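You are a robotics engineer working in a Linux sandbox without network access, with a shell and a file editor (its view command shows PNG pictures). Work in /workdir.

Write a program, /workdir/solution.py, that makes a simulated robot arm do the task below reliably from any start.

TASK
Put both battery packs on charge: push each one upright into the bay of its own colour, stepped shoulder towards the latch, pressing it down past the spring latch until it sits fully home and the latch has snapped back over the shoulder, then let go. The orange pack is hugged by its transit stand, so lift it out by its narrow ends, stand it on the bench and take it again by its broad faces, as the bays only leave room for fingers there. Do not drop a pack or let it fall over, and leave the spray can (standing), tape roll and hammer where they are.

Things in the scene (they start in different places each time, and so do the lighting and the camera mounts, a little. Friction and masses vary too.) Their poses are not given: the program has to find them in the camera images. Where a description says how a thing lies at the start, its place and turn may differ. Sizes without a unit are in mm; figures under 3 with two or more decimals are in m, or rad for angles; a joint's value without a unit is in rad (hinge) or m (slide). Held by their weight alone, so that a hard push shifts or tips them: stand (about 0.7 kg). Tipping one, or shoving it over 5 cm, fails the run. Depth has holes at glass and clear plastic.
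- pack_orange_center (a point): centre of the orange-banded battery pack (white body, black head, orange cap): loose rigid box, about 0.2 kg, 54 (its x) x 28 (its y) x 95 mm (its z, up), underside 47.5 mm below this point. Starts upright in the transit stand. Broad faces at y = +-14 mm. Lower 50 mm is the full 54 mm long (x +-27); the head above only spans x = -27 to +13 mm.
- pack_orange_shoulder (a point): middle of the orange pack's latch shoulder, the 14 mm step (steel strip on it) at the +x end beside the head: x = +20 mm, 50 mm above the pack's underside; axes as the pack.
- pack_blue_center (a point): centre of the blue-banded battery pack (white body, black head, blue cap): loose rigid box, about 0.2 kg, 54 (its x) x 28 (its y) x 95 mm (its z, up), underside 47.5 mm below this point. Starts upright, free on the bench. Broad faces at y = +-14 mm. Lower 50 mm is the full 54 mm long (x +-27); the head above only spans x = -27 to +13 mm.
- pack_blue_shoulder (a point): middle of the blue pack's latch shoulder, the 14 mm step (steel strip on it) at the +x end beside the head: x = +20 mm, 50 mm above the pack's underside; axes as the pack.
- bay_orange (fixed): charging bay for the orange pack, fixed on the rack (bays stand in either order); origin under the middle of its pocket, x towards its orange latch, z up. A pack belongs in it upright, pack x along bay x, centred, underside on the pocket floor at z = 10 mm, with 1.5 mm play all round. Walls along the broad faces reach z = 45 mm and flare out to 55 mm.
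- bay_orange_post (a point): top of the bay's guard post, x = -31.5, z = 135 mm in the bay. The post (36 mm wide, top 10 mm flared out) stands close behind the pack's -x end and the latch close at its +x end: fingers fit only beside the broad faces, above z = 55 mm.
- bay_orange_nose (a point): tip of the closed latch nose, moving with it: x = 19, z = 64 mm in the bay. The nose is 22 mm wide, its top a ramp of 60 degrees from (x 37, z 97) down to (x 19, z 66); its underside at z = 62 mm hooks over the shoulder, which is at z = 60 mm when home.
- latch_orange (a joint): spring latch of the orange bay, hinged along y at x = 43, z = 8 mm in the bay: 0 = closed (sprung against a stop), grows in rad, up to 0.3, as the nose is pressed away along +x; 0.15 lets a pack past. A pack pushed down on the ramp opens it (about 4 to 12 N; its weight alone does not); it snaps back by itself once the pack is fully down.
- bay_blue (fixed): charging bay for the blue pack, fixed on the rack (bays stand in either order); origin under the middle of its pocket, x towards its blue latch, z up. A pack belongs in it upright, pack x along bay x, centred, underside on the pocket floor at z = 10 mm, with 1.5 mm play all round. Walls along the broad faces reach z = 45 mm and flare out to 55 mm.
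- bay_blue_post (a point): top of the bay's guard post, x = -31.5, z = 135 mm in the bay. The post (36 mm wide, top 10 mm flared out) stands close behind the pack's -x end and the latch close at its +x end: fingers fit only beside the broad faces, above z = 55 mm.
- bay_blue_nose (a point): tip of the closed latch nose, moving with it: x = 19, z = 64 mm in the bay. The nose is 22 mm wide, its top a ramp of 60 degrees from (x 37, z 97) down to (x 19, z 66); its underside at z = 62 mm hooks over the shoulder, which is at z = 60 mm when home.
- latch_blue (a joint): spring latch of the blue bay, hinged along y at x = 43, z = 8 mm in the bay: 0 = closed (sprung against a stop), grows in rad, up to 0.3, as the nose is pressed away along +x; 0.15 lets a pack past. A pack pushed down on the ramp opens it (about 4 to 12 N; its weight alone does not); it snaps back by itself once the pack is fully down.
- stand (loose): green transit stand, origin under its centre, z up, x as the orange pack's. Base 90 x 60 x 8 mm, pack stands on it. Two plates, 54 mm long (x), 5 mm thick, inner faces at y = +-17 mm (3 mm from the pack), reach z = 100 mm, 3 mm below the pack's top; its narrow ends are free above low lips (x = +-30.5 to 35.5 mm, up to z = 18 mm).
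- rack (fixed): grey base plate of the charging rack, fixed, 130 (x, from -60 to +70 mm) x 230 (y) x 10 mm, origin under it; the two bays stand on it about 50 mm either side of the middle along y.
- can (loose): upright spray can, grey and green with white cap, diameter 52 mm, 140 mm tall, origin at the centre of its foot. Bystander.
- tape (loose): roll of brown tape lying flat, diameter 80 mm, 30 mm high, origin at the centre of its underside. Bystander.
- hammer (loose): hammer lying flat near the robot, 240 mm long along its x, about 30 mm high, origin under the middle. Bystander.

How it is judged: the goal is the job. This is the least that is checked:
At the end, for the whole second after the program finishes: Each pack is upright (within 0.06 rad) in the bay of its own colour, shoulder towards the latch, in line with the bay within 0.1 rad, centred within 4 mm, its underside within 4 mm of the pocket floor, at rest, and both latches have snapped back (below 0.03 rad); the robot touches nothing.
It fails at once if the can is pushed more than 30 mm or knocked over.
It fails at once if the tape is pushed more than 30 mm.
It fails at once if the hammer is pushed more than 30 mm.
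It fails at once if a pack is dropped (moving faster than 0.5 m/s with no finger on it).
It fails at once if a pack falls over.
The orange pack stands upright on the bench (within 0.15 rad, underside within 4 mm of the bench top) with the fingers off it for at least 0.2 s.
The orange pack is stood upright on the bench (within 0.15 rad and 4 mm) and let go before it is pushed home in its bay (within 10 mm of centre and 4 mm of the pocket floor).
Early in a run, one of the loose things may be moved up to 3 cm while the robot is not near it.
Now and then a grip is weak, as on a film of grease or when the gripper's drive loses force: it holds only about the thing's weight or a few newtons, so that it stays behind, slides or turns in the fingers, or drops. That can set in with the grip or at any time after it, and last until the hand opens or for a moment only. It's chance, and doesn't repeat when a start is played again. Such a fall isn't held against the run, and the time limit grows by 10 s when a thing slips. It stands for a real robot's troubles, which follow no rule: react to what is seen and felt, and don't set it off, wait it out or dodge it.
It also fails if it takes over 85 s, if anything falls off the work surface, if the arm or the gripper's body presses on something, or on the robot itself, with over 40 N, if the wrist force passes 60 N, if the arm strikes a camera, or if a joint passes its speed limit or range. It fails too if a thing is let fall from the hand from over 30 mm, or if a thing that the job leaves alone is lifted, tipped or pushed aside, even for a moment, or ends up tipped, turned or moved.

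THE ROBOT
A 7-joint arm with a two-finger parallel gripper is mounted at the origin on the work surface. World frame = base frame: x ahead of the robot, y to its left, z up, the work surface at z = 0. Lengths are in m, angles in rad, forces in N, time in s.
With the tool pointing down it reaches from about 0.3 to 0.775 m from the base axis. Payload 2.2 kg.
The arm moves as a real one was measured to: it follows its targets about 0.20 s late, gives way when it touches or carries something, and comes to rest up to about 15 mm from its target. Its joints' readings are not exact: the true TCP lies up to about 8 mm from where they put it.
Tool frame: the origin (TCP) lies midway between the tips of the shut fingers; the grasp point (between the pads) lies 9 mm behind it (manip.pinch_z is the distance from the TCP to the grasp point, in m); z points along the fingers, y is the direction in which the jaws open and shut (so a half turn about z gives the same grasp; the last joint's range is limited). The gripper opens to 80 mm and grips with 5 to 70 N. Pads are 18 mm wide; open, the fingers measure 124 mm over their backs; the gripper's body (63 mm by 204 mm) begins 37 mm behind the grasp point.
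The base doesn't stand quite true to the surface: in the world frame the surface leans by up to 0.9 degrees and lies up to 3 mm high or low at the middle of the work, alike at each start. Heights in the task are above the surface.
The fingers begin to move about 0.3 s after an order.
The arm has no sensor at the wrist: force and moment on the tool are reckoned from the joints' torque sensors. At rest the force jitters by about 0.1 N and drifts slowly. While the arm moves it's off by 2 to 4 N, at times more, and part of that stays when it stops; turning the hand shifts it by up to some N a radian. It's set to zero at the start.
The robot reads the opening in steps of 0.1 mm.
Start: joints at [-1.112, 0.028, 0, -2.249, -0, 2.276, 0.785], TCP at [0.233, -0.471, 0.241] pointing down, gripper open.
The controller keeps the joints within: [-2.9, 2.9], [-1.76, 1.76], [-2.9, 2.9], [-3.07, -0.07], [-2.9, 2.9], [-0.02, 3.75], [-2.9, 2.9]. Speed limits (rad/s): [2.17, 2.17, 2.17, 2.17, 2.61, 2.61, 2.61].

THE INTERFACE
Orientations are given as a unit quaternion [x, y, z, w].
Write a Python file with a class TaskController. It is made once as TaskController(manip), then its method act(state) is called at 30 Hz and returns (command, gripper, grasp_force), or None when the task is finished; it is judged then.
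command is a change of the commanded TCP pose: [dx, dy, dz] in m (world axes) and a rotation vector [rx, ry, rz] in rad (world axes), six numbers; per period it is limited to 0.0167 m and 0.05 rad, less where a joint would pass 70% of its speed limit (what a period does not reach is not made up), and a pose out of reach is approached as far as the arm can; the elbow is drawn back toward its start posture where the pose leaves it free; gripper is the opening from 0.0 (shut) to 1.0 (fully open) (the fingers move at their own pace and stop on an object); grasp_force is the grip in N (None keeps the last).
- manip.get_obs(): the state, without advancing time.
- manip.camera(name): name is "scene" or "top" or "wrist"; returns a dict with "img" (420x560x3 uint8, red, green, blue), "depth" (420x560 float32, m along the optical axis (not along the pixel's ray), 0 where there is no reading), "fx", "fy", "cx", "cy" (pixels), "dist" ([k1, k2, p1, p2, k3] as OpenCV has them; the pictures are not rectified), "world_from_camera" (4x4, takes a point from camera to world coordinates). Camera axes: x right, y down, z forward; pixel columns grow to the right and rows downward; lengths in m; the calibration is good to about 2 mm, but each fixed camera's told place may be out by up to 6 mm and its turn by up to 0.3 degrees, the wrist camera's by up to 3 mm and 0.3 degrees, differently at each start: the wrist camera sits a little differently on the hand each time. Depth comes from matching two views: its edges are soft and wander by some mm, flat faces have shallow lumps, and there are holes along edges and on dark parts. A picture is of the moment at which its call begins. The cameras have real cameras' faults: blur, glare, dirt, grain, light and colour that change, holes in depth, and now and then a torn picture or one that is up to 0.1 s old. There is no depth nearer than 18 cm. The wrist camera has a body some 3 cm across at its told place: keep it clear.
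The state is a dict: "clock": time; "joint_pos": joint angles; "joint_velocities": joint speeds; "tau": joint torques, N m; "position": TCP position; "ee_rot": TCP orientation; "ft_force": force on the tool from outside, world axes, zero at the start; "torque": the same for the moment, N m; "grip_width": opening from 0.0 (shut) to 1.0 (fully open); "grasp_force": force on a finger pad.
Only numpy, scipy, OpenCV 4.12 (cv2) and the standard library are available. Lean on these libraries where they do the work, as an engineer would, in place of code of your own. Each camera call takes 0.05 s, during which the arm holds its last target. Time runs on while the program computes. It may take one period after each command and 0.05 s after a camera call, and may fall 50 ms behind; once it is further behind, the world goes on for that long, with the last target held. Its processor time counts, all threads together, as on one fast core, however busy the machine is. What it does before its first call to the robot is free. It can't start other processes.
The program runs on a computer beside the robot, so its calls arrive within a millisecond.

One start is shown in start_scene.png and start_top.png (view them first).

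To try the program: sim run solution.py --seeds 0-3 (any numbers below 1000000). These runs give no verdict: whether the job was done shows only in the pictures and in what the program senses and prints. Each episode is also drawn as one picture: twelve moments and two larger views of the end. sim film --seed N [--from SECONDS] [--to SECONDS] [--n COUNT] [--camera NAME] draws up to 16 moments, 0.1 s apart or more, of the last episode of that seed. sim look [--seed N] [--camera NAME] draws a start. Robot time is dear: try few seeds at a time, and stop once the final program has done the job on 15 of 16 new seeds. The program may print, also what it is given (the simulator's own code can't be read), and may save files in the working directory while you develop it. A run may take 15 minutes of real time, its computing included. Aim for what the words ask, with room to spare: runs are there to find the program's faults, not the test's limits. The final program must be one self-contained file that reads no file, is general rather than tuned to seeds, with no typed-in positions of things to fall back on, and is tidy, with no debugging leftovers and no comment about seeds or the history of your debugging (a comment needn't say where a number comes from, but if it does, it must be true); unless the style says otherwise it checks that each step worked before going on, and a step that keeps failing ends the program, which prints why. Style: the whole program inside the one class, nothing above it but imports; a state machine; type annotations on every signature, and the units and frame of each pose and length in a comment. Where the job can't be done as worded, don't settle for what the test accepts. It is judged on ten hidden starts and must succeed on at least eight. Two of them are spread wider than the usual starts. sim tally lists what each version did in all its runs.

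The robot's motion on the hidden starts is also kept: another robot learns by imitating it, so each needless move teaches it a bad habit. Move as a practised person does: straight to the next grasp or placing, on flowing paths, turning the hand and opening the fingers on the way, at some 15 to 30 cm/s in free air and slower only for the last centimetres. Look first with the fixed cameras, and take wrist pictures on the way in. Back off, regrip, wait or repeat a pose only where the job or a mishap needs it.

View /workdir/start_scene.png

View /workdir/start_top.png

```bash
cd /workdir; ls -la; sim --help; sim run --help; sim film --help; sim look --help; nproc; python3 -c "import numpy, scipy, cv2, sys; print(sys.version, numpy.__version__, scipy.__version__, cv2.__version__)"; python3 -c "import matplotlib"
```

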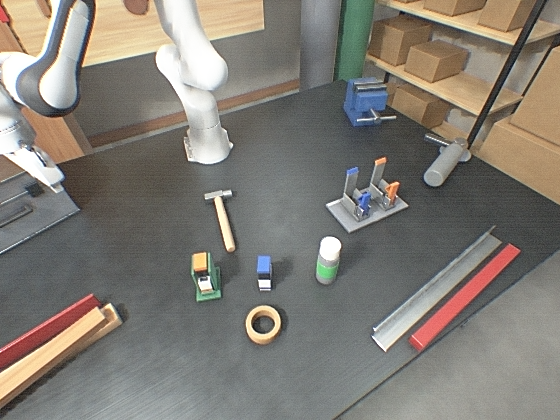

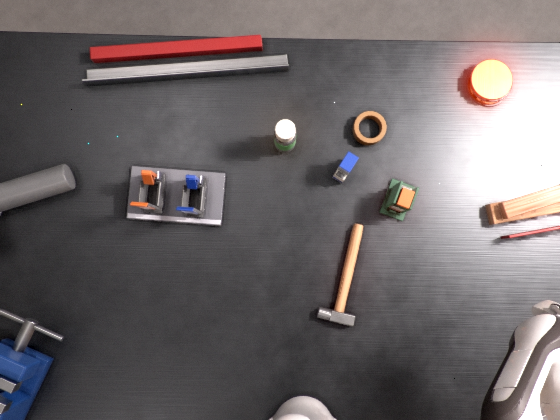

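```text
total 740
drwxr-xr-x  3 agent agent   4096 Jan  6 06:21 .
drwxr-xr-x 23 root  root    4096 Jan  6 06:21 ..
drwxr-xr-x  2 agent agent   4096 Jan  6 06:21 pics
-rw-r--r--  1 agent agent 418655 Jan  1  1970 start_scene.png
-rw-r--r--  1 agent agent 322162 Jan  1  1970 start_top.png
usage: sim [-h] {run,look,film,tally} ...

positional arguments:
  {run,look,film,tally}

options:
  -h, --help            show this help message and exit
usage: sim run [-h] [--seeds SEEDS] [--film] program

positional arguments:
  program

options:
  -h, --help     show this help message and exit
  --seeds SEEDS
  --film
usage: sim film [-h] [--seed SEED] [--from START] [--to STOP] [--n N]
                [--camera CAMERA]

options:
  -h, --help       show this help message and exit
  --seed SEED
  --from START
  --to STOP
  --n N
  --camera CAMERA
usage: sim look [-h] [--seed SEED] [--camera CAMERA]

options:
  -h, --help       show this help message and exit
  --seed SEED
  --camera CAMERA
4
3.13.15 (main, Aug  5 2026, 12:25:43) [GCC 15.3.0] 2.3.5 1.16.1 4.12.0
Traceback (most recent call last):
  File "<string>", line 1, in <module>
    import matplotlib
ModuleNotFoundError: No module named 'matplotlib'
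```

```bash
cd /workdir; mkdir -p dev data; cat > dev/grab.py <<'E'
import numpy as np, pickle, time, os
class TaskController:
    def __init__(s, manip):
        s.m=manip; s.n=0
        print([a for a in dir(manip) if not a.startswith('_')], manip.pinch_z)
    def act(s, st):
        if s.n==0:
            d={k:[s.m.camera(k) for _ in range(2)] for k in ('scene','top','wrist')}
            d['st']=st
            i=0
            while os.path.exists(f'/workdir/data/g{i}.pkl'): i+=1
            pickle.dump(d,open(f'/workdir/data/g{i}.pkl','wb'))
            np.set_printoptions(precision=4,suppress=True)
            print(i,st)
            for k in ('scene','top','wrist'):
                print(k,{a:b for a,b in d[k][0].items() if a not in('img','depth')})
        s.n+=1
        return None
E
sim run dev/grab.py --seeds 0; ls pics data; sim tally
```

```text
seed 0: ran (1.6 s)
  peaks (forces smoothed over 0.04 s; joint_speed as a share of its limit): {'wrist_N': 0.05, 'joint_speed': 0.0}
  printed:
    ['MotionError', 'camera', 'get_obs', 'pinch_z'] 0.0088
    0 {'clock': 0.0, 'joint_pos': array([-1.1121,  0.0294,  0.0001, -2.2486, -0.    ,  2.2762,  0.7854]), 'joint_velocities': array([-0.0021, -0.0011, -0.002 , -0.0003,  0.0007,  0.0038,  0.0002]), 'tau': array([  0.1129, -29.4557,   0.1453,  20.9721,   0.4748,   2.2962,
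             0.0228]), 'position': array([ 0.2325, -0.4706,  0.2403]), 'ee_rot': array([ 0.8494, -0.5278, -0.0007, -0.0005]), 'ft_force': array([0., 0., 0.]), 'torque': array([-0.0017, -0.0011, -0.0026]), 'grasp_force': 0.0, 'grip_width': 1.000136645962733}
    scene {'fx': 305.08333333333337, 'fy': 305.08333333333337, 'cx': 279.7916666666667, 'cy': 209.79166666666666, 'dist': array([0., 0., 0., 0., 0.]), 'world_from_camera': array([[ 0.51  ,  0.6425, -0.572 ,  0.9776],
           [ 0.8602, -0.382 ,  0.3378, -0.255 ],
           [-0.0014, -0.6643, -0.7475,  0.7563],
           [ 0.    ,  0.    ,  0.    ,  1.    ]])}
    top {'fx': 526.225, 'fy': 526.225, 'cx': 286.41249999999997, 'cy': 212.475, 'dist': array([0.0317, 0.    , 0.    , 0.    , 0.    ]), 'world_from_camera': array([[-0.0073, -0.9976,  0.069 ,  0.4108],
           [-1.    ,  0.0069, -0.0066,  0.0332],
           [ 0.0061, -0.0691, -0.9976,  1.2812],
           [ 0.    ,  0.    ,  0.    ,  1.    ]])}
    wrist {'fx': 381.19374999999997, 'fy': 380.71250000000003, 'cx': 281.60875000000004, 'cy': 210.9, 'dist': array([-0.0536,  0.0594, -0.0008, -0.    , -0.0202]), 'world_from_camera': array([[-0.897 , -0.4182, -0.1428,  0.2762],
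           [-0.442 ,  0.8491,  0.2894, -0.5252],
           [ 0.0002,  0.3227, -0.9465,  0.3322],
           [ 0.    ,  0.    ,  0.    ,  1.    ]])}
1 run
data:
g0.pkl

pics:
version 1, dev/grab.py: 1 runs, on seeds 0; peak wrist force 0 N, highest fall 0 mm, largest shift of a thing to be left alone 0 mm
The program as it stands hasn't run.
```

```bash
cd /workdir; sim run dev/grab.py --seeds 1-11 | grep -v '^  ' ; ls data; cat > dev/show.py <<'E'
import pickle,cv2,numpy as np
for name in ('top','scene'):
    ims=[pickle.load(open(f'data/g{i}.pkl','rb'))[name][0]['img'][:,:,::-1] for i in range(12)]
    cv2.imwrite(f'pics/all_{name}.png',np.vstack([np.hstack(ims[r*3:r*3+3]) for r in range(4)]))
E
python3 dev/show.py
```

View /workdir/pics/all_top.png

View /workdir/pics/all_scene.png

```text
seed 1: ran (1.6 s)
seed 2: ran (1.6 s)
seed 3: ran (1.6 s)
seed 4: ran (1.6 s)
seed 5: ran (1.6 s)
seed 6: ran (1.6 s)
seed 7: ran (1.6 s)
seed 8: ran (1.6 s)
seed 9: ran (1.6 s)
seed 10: ran (1.6 s)
seed 11: ran (1.6 s)
11 run
g0.pkl
g1.pkl
g10.pkl
g11.pkl
g2.pkl
g3.pkl
g4.pkl
g5.pkl
g6.pkl
g7.pkl
g8.pkl
g9.pkl
```

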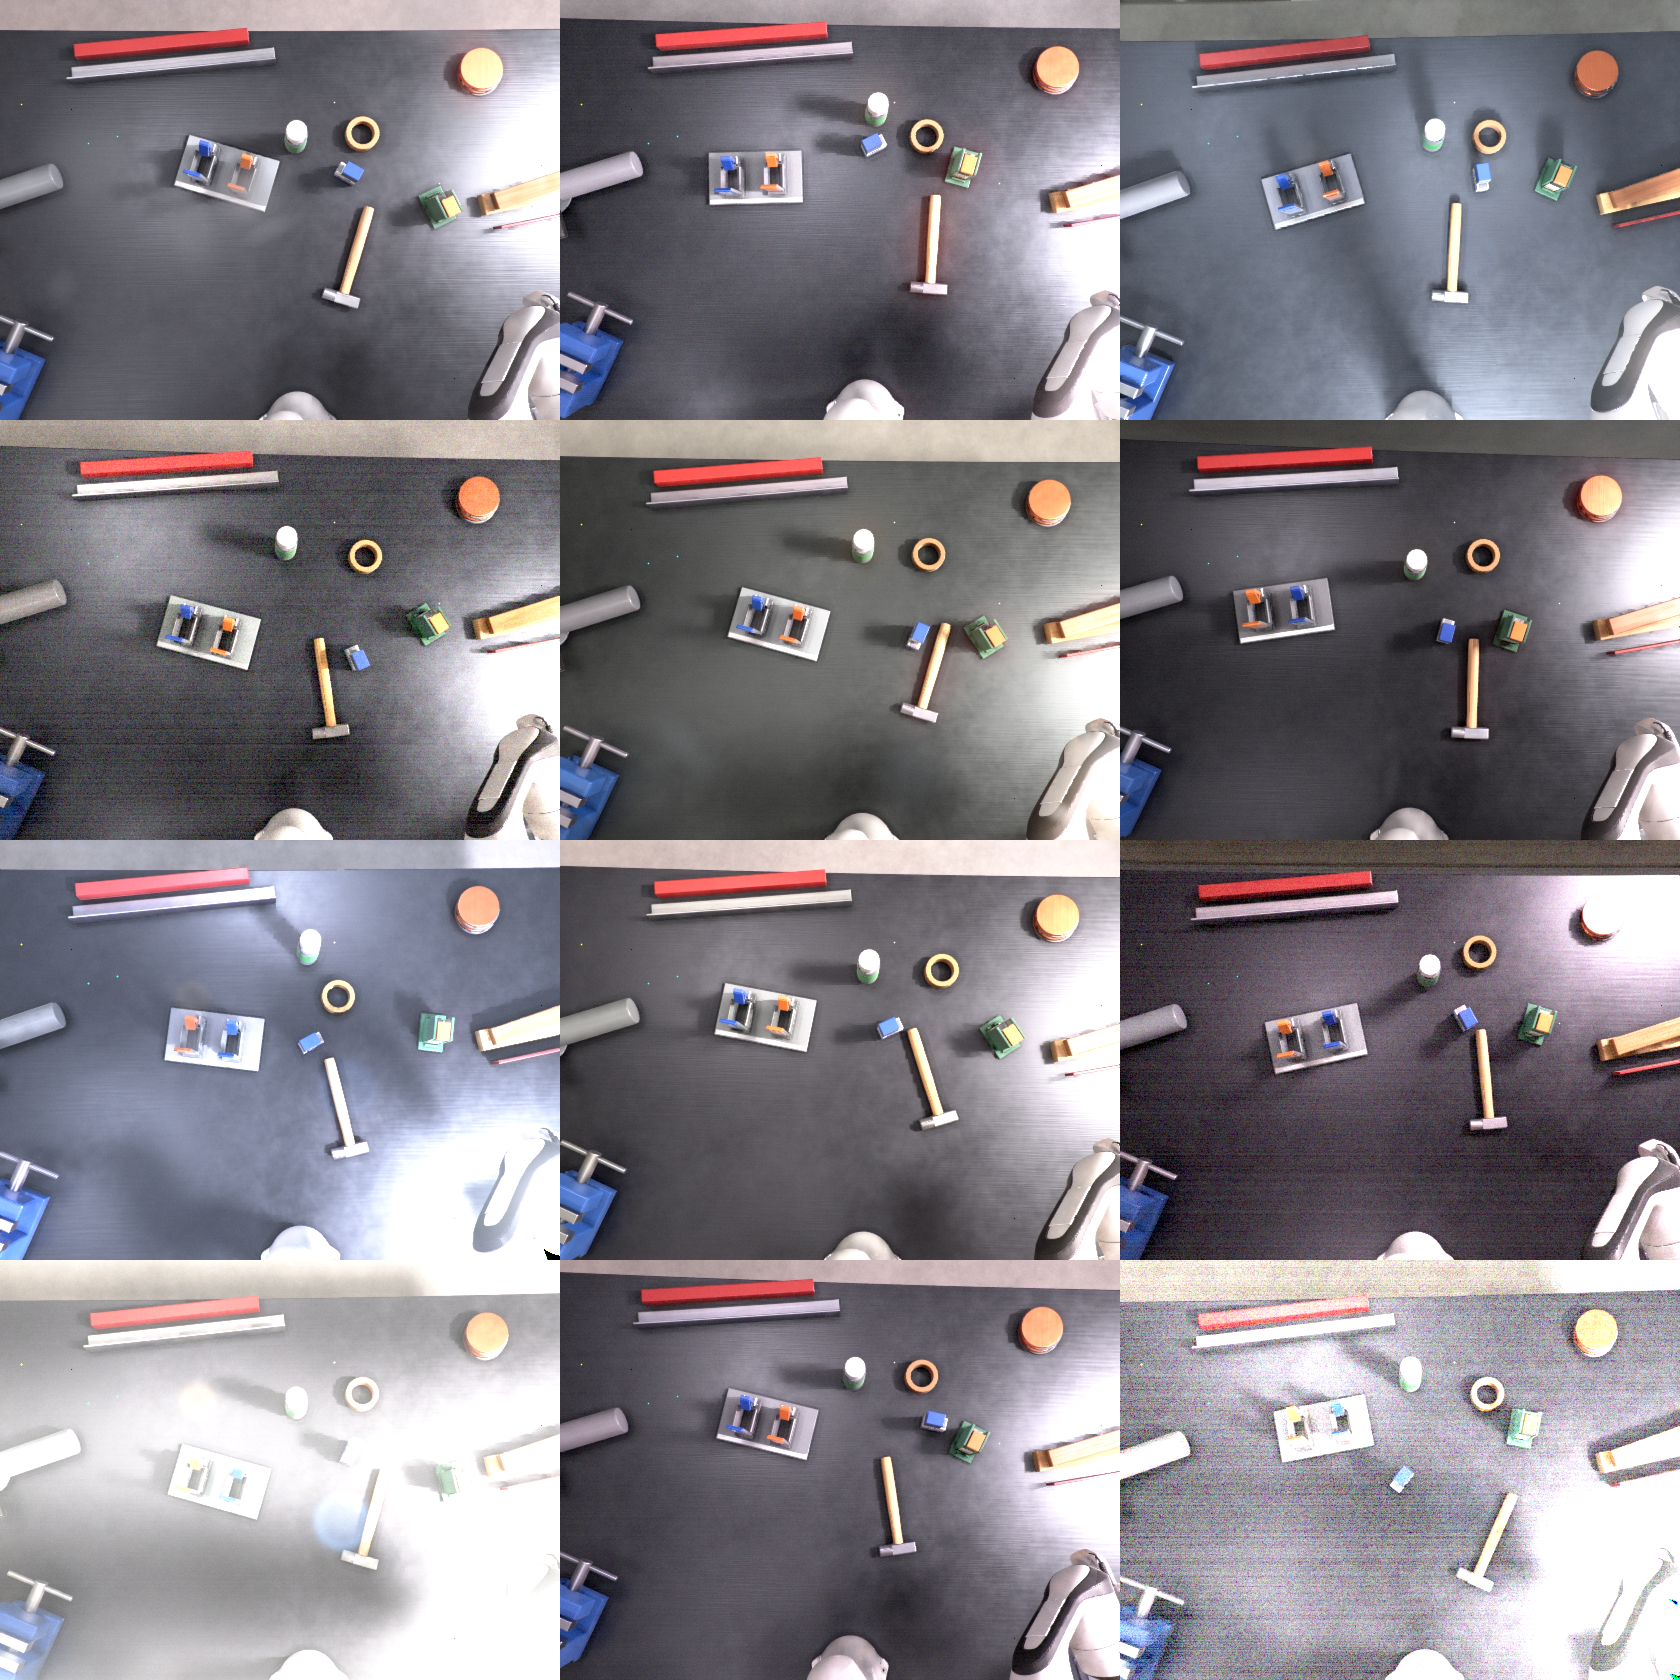

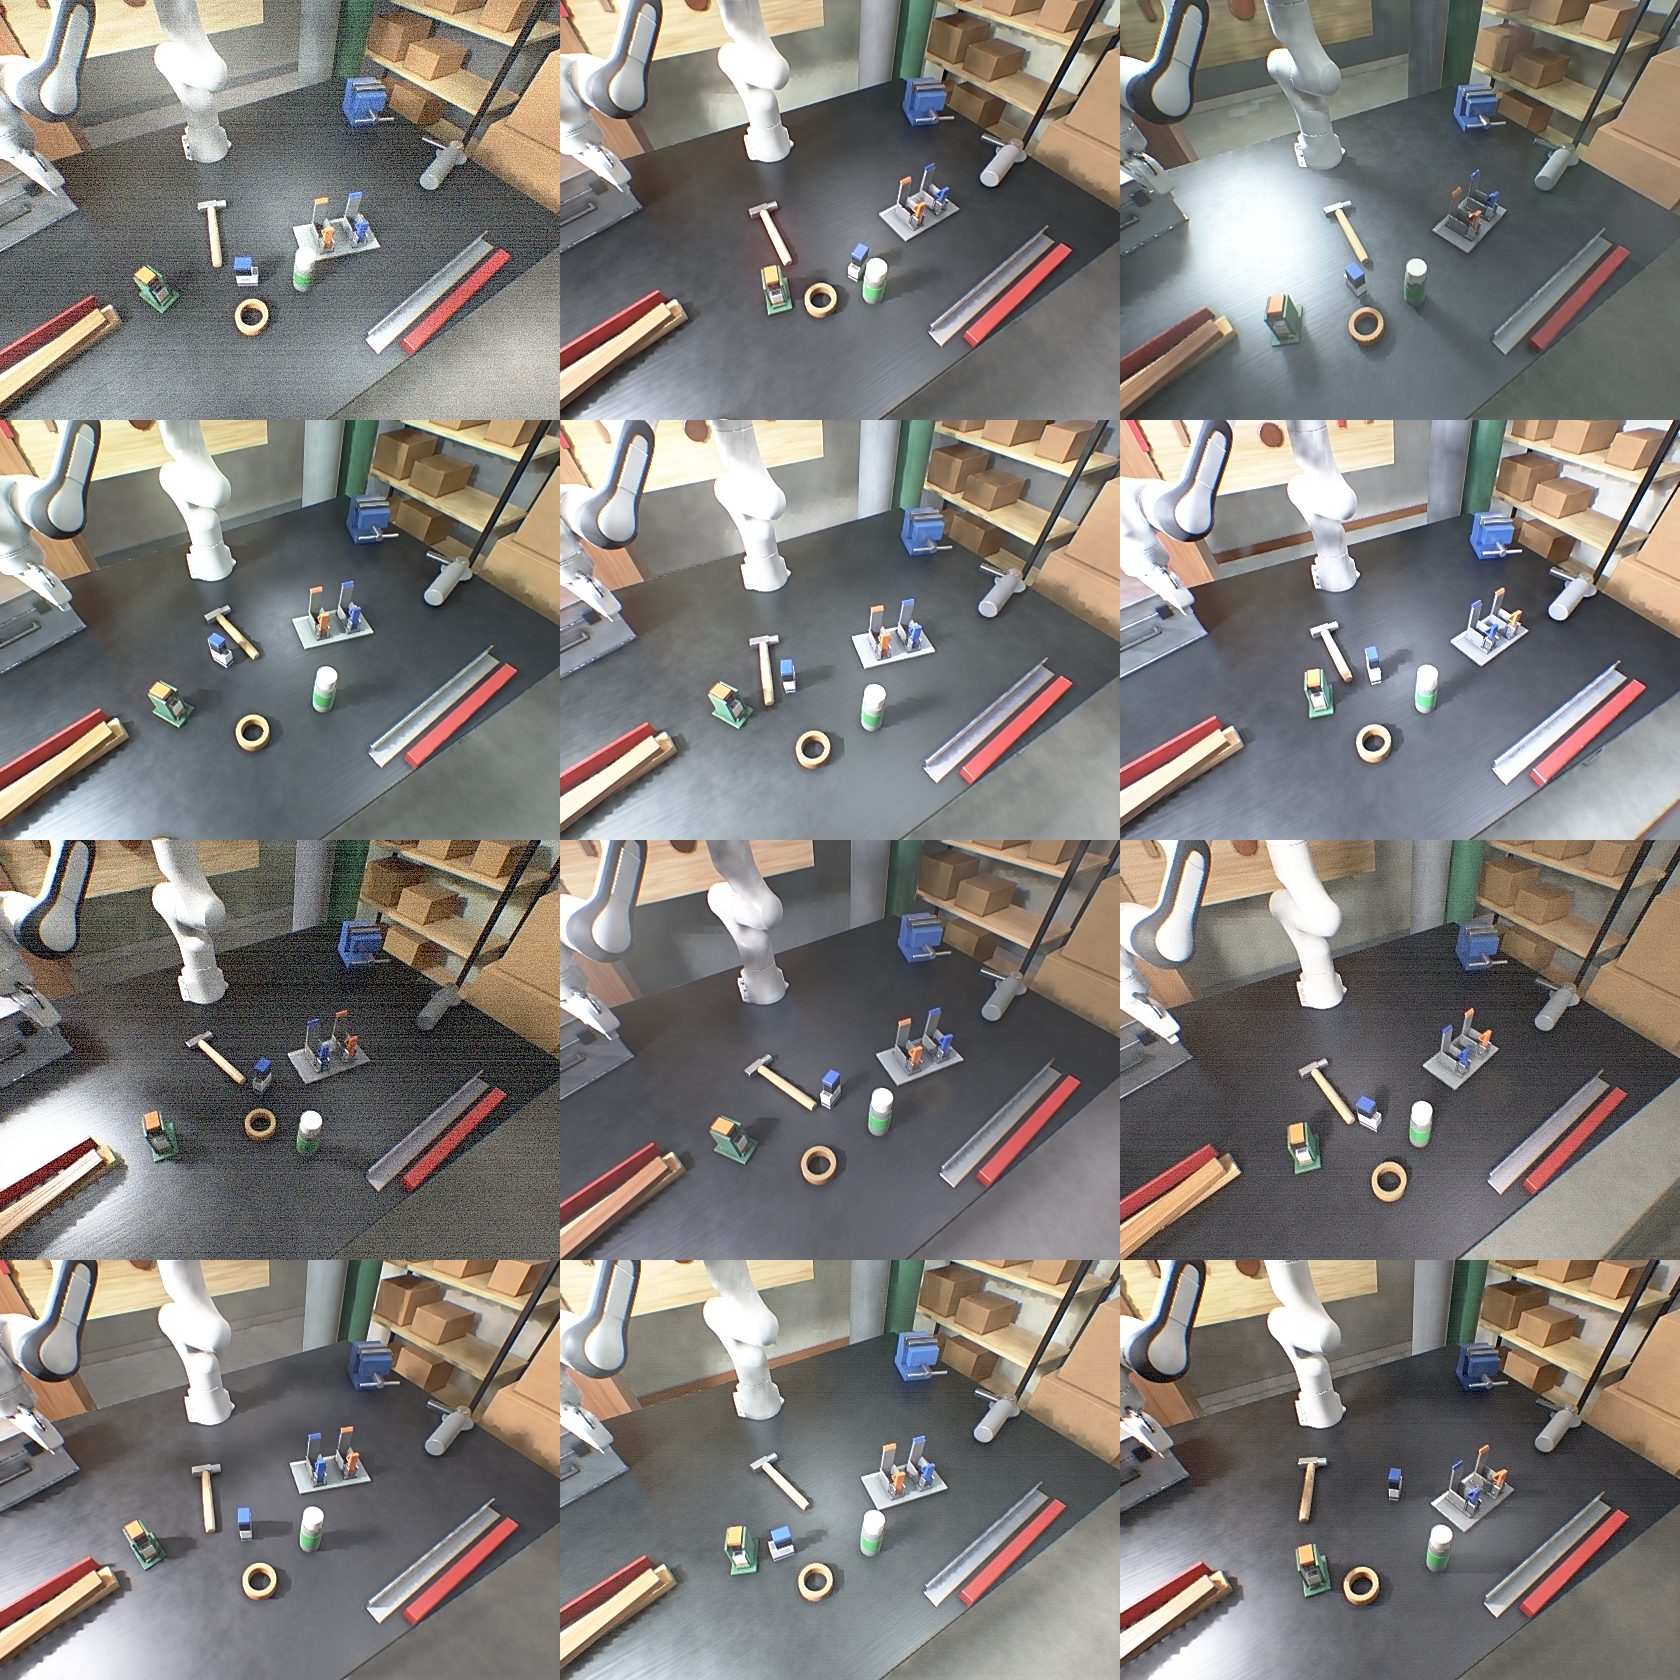

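```bash
cd /workdir; cat > dev/u.py <<'E'
import pickle,cv2,numpy as np
np.set_printoptions(precision=4,suppress=True,linewidth=160)
def rays(c):
    K=np.array([[c['fx'],0,c['cx']],[0,c['fy'],c['cy']],[0,0,1]])
    u,v=np.meshgrid(np.arange(560.),np.arange(420.))
    p=cv2.undistortPoints(np.stack([u,v],-1).reshape(-1,1,2),K,np.array(c['dist'])).reshape(420,560,2)
    return np.dstack([p,np.ones((420,560))])
def cloud(c):
    T=c['world_from_camera']
    return (rays(c)*c['depth'][...,None])@T[:3,:3].T+T[:3,3]
def hcol(c,lo=-0.02,hi=0.15):
    z=cloud(c)[...,2]
    im=cv2.applyColorMap(np.clip((z-lo)/(hi-lo)*255,0,255).astype(np.uint8),cv2.COLORMAP_TURBO)
    im[c['depth']==0]=255
    return im
E
cat > dev/show2.py <<'E'
from u import *
rows=[]
for i in (0,9,10):
    d=pickle.load(open(f'data/g{i}.pkl','rb'))
    t=d['top'][0]; s=d['scene'][0]
    f=lambda a:cv2.resize(a,None,fx=2.7,fy=2.7,interpolation=cv2.INTER_NEAREST)
    rows.append(np.hstack([f(hcol(t)[80:250,150:480]),f(hcol(s)[160:330,100:430])]))
    print(i,t['world_from_camera'][:3,3],s['world_from_camera'][:3,3],d['wrist'][0]['world_from_camera'][:3,3], t['img'].mean(), d['top'][1]['img'].mean())
cv2.imwrite('pics/d.png',np.vstack(rows))
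E
python3 dev/show2.py
```

View /workdir/pics/d.png

```text
0 [0.4108 0.0332 1.2812] [ 0.9776 -0.255   0.7563] [ 0.2762 -0.5252  0.3322] 125.276427154195 125.27997874149659
9 [0.4004 0.0358 1.3128] [ 0.9723 -0.2386  0.7413] [ 0.2762 -0.5252  0.3322] 210.8392148526077 218.01011763038548
10 [0.4302 0.0342 1.3125] [ 0.9807 -0.2501  0.7404] [ 0.2762 -0.5252  0.3322] 118.20127267573696 117.96626700680272
```

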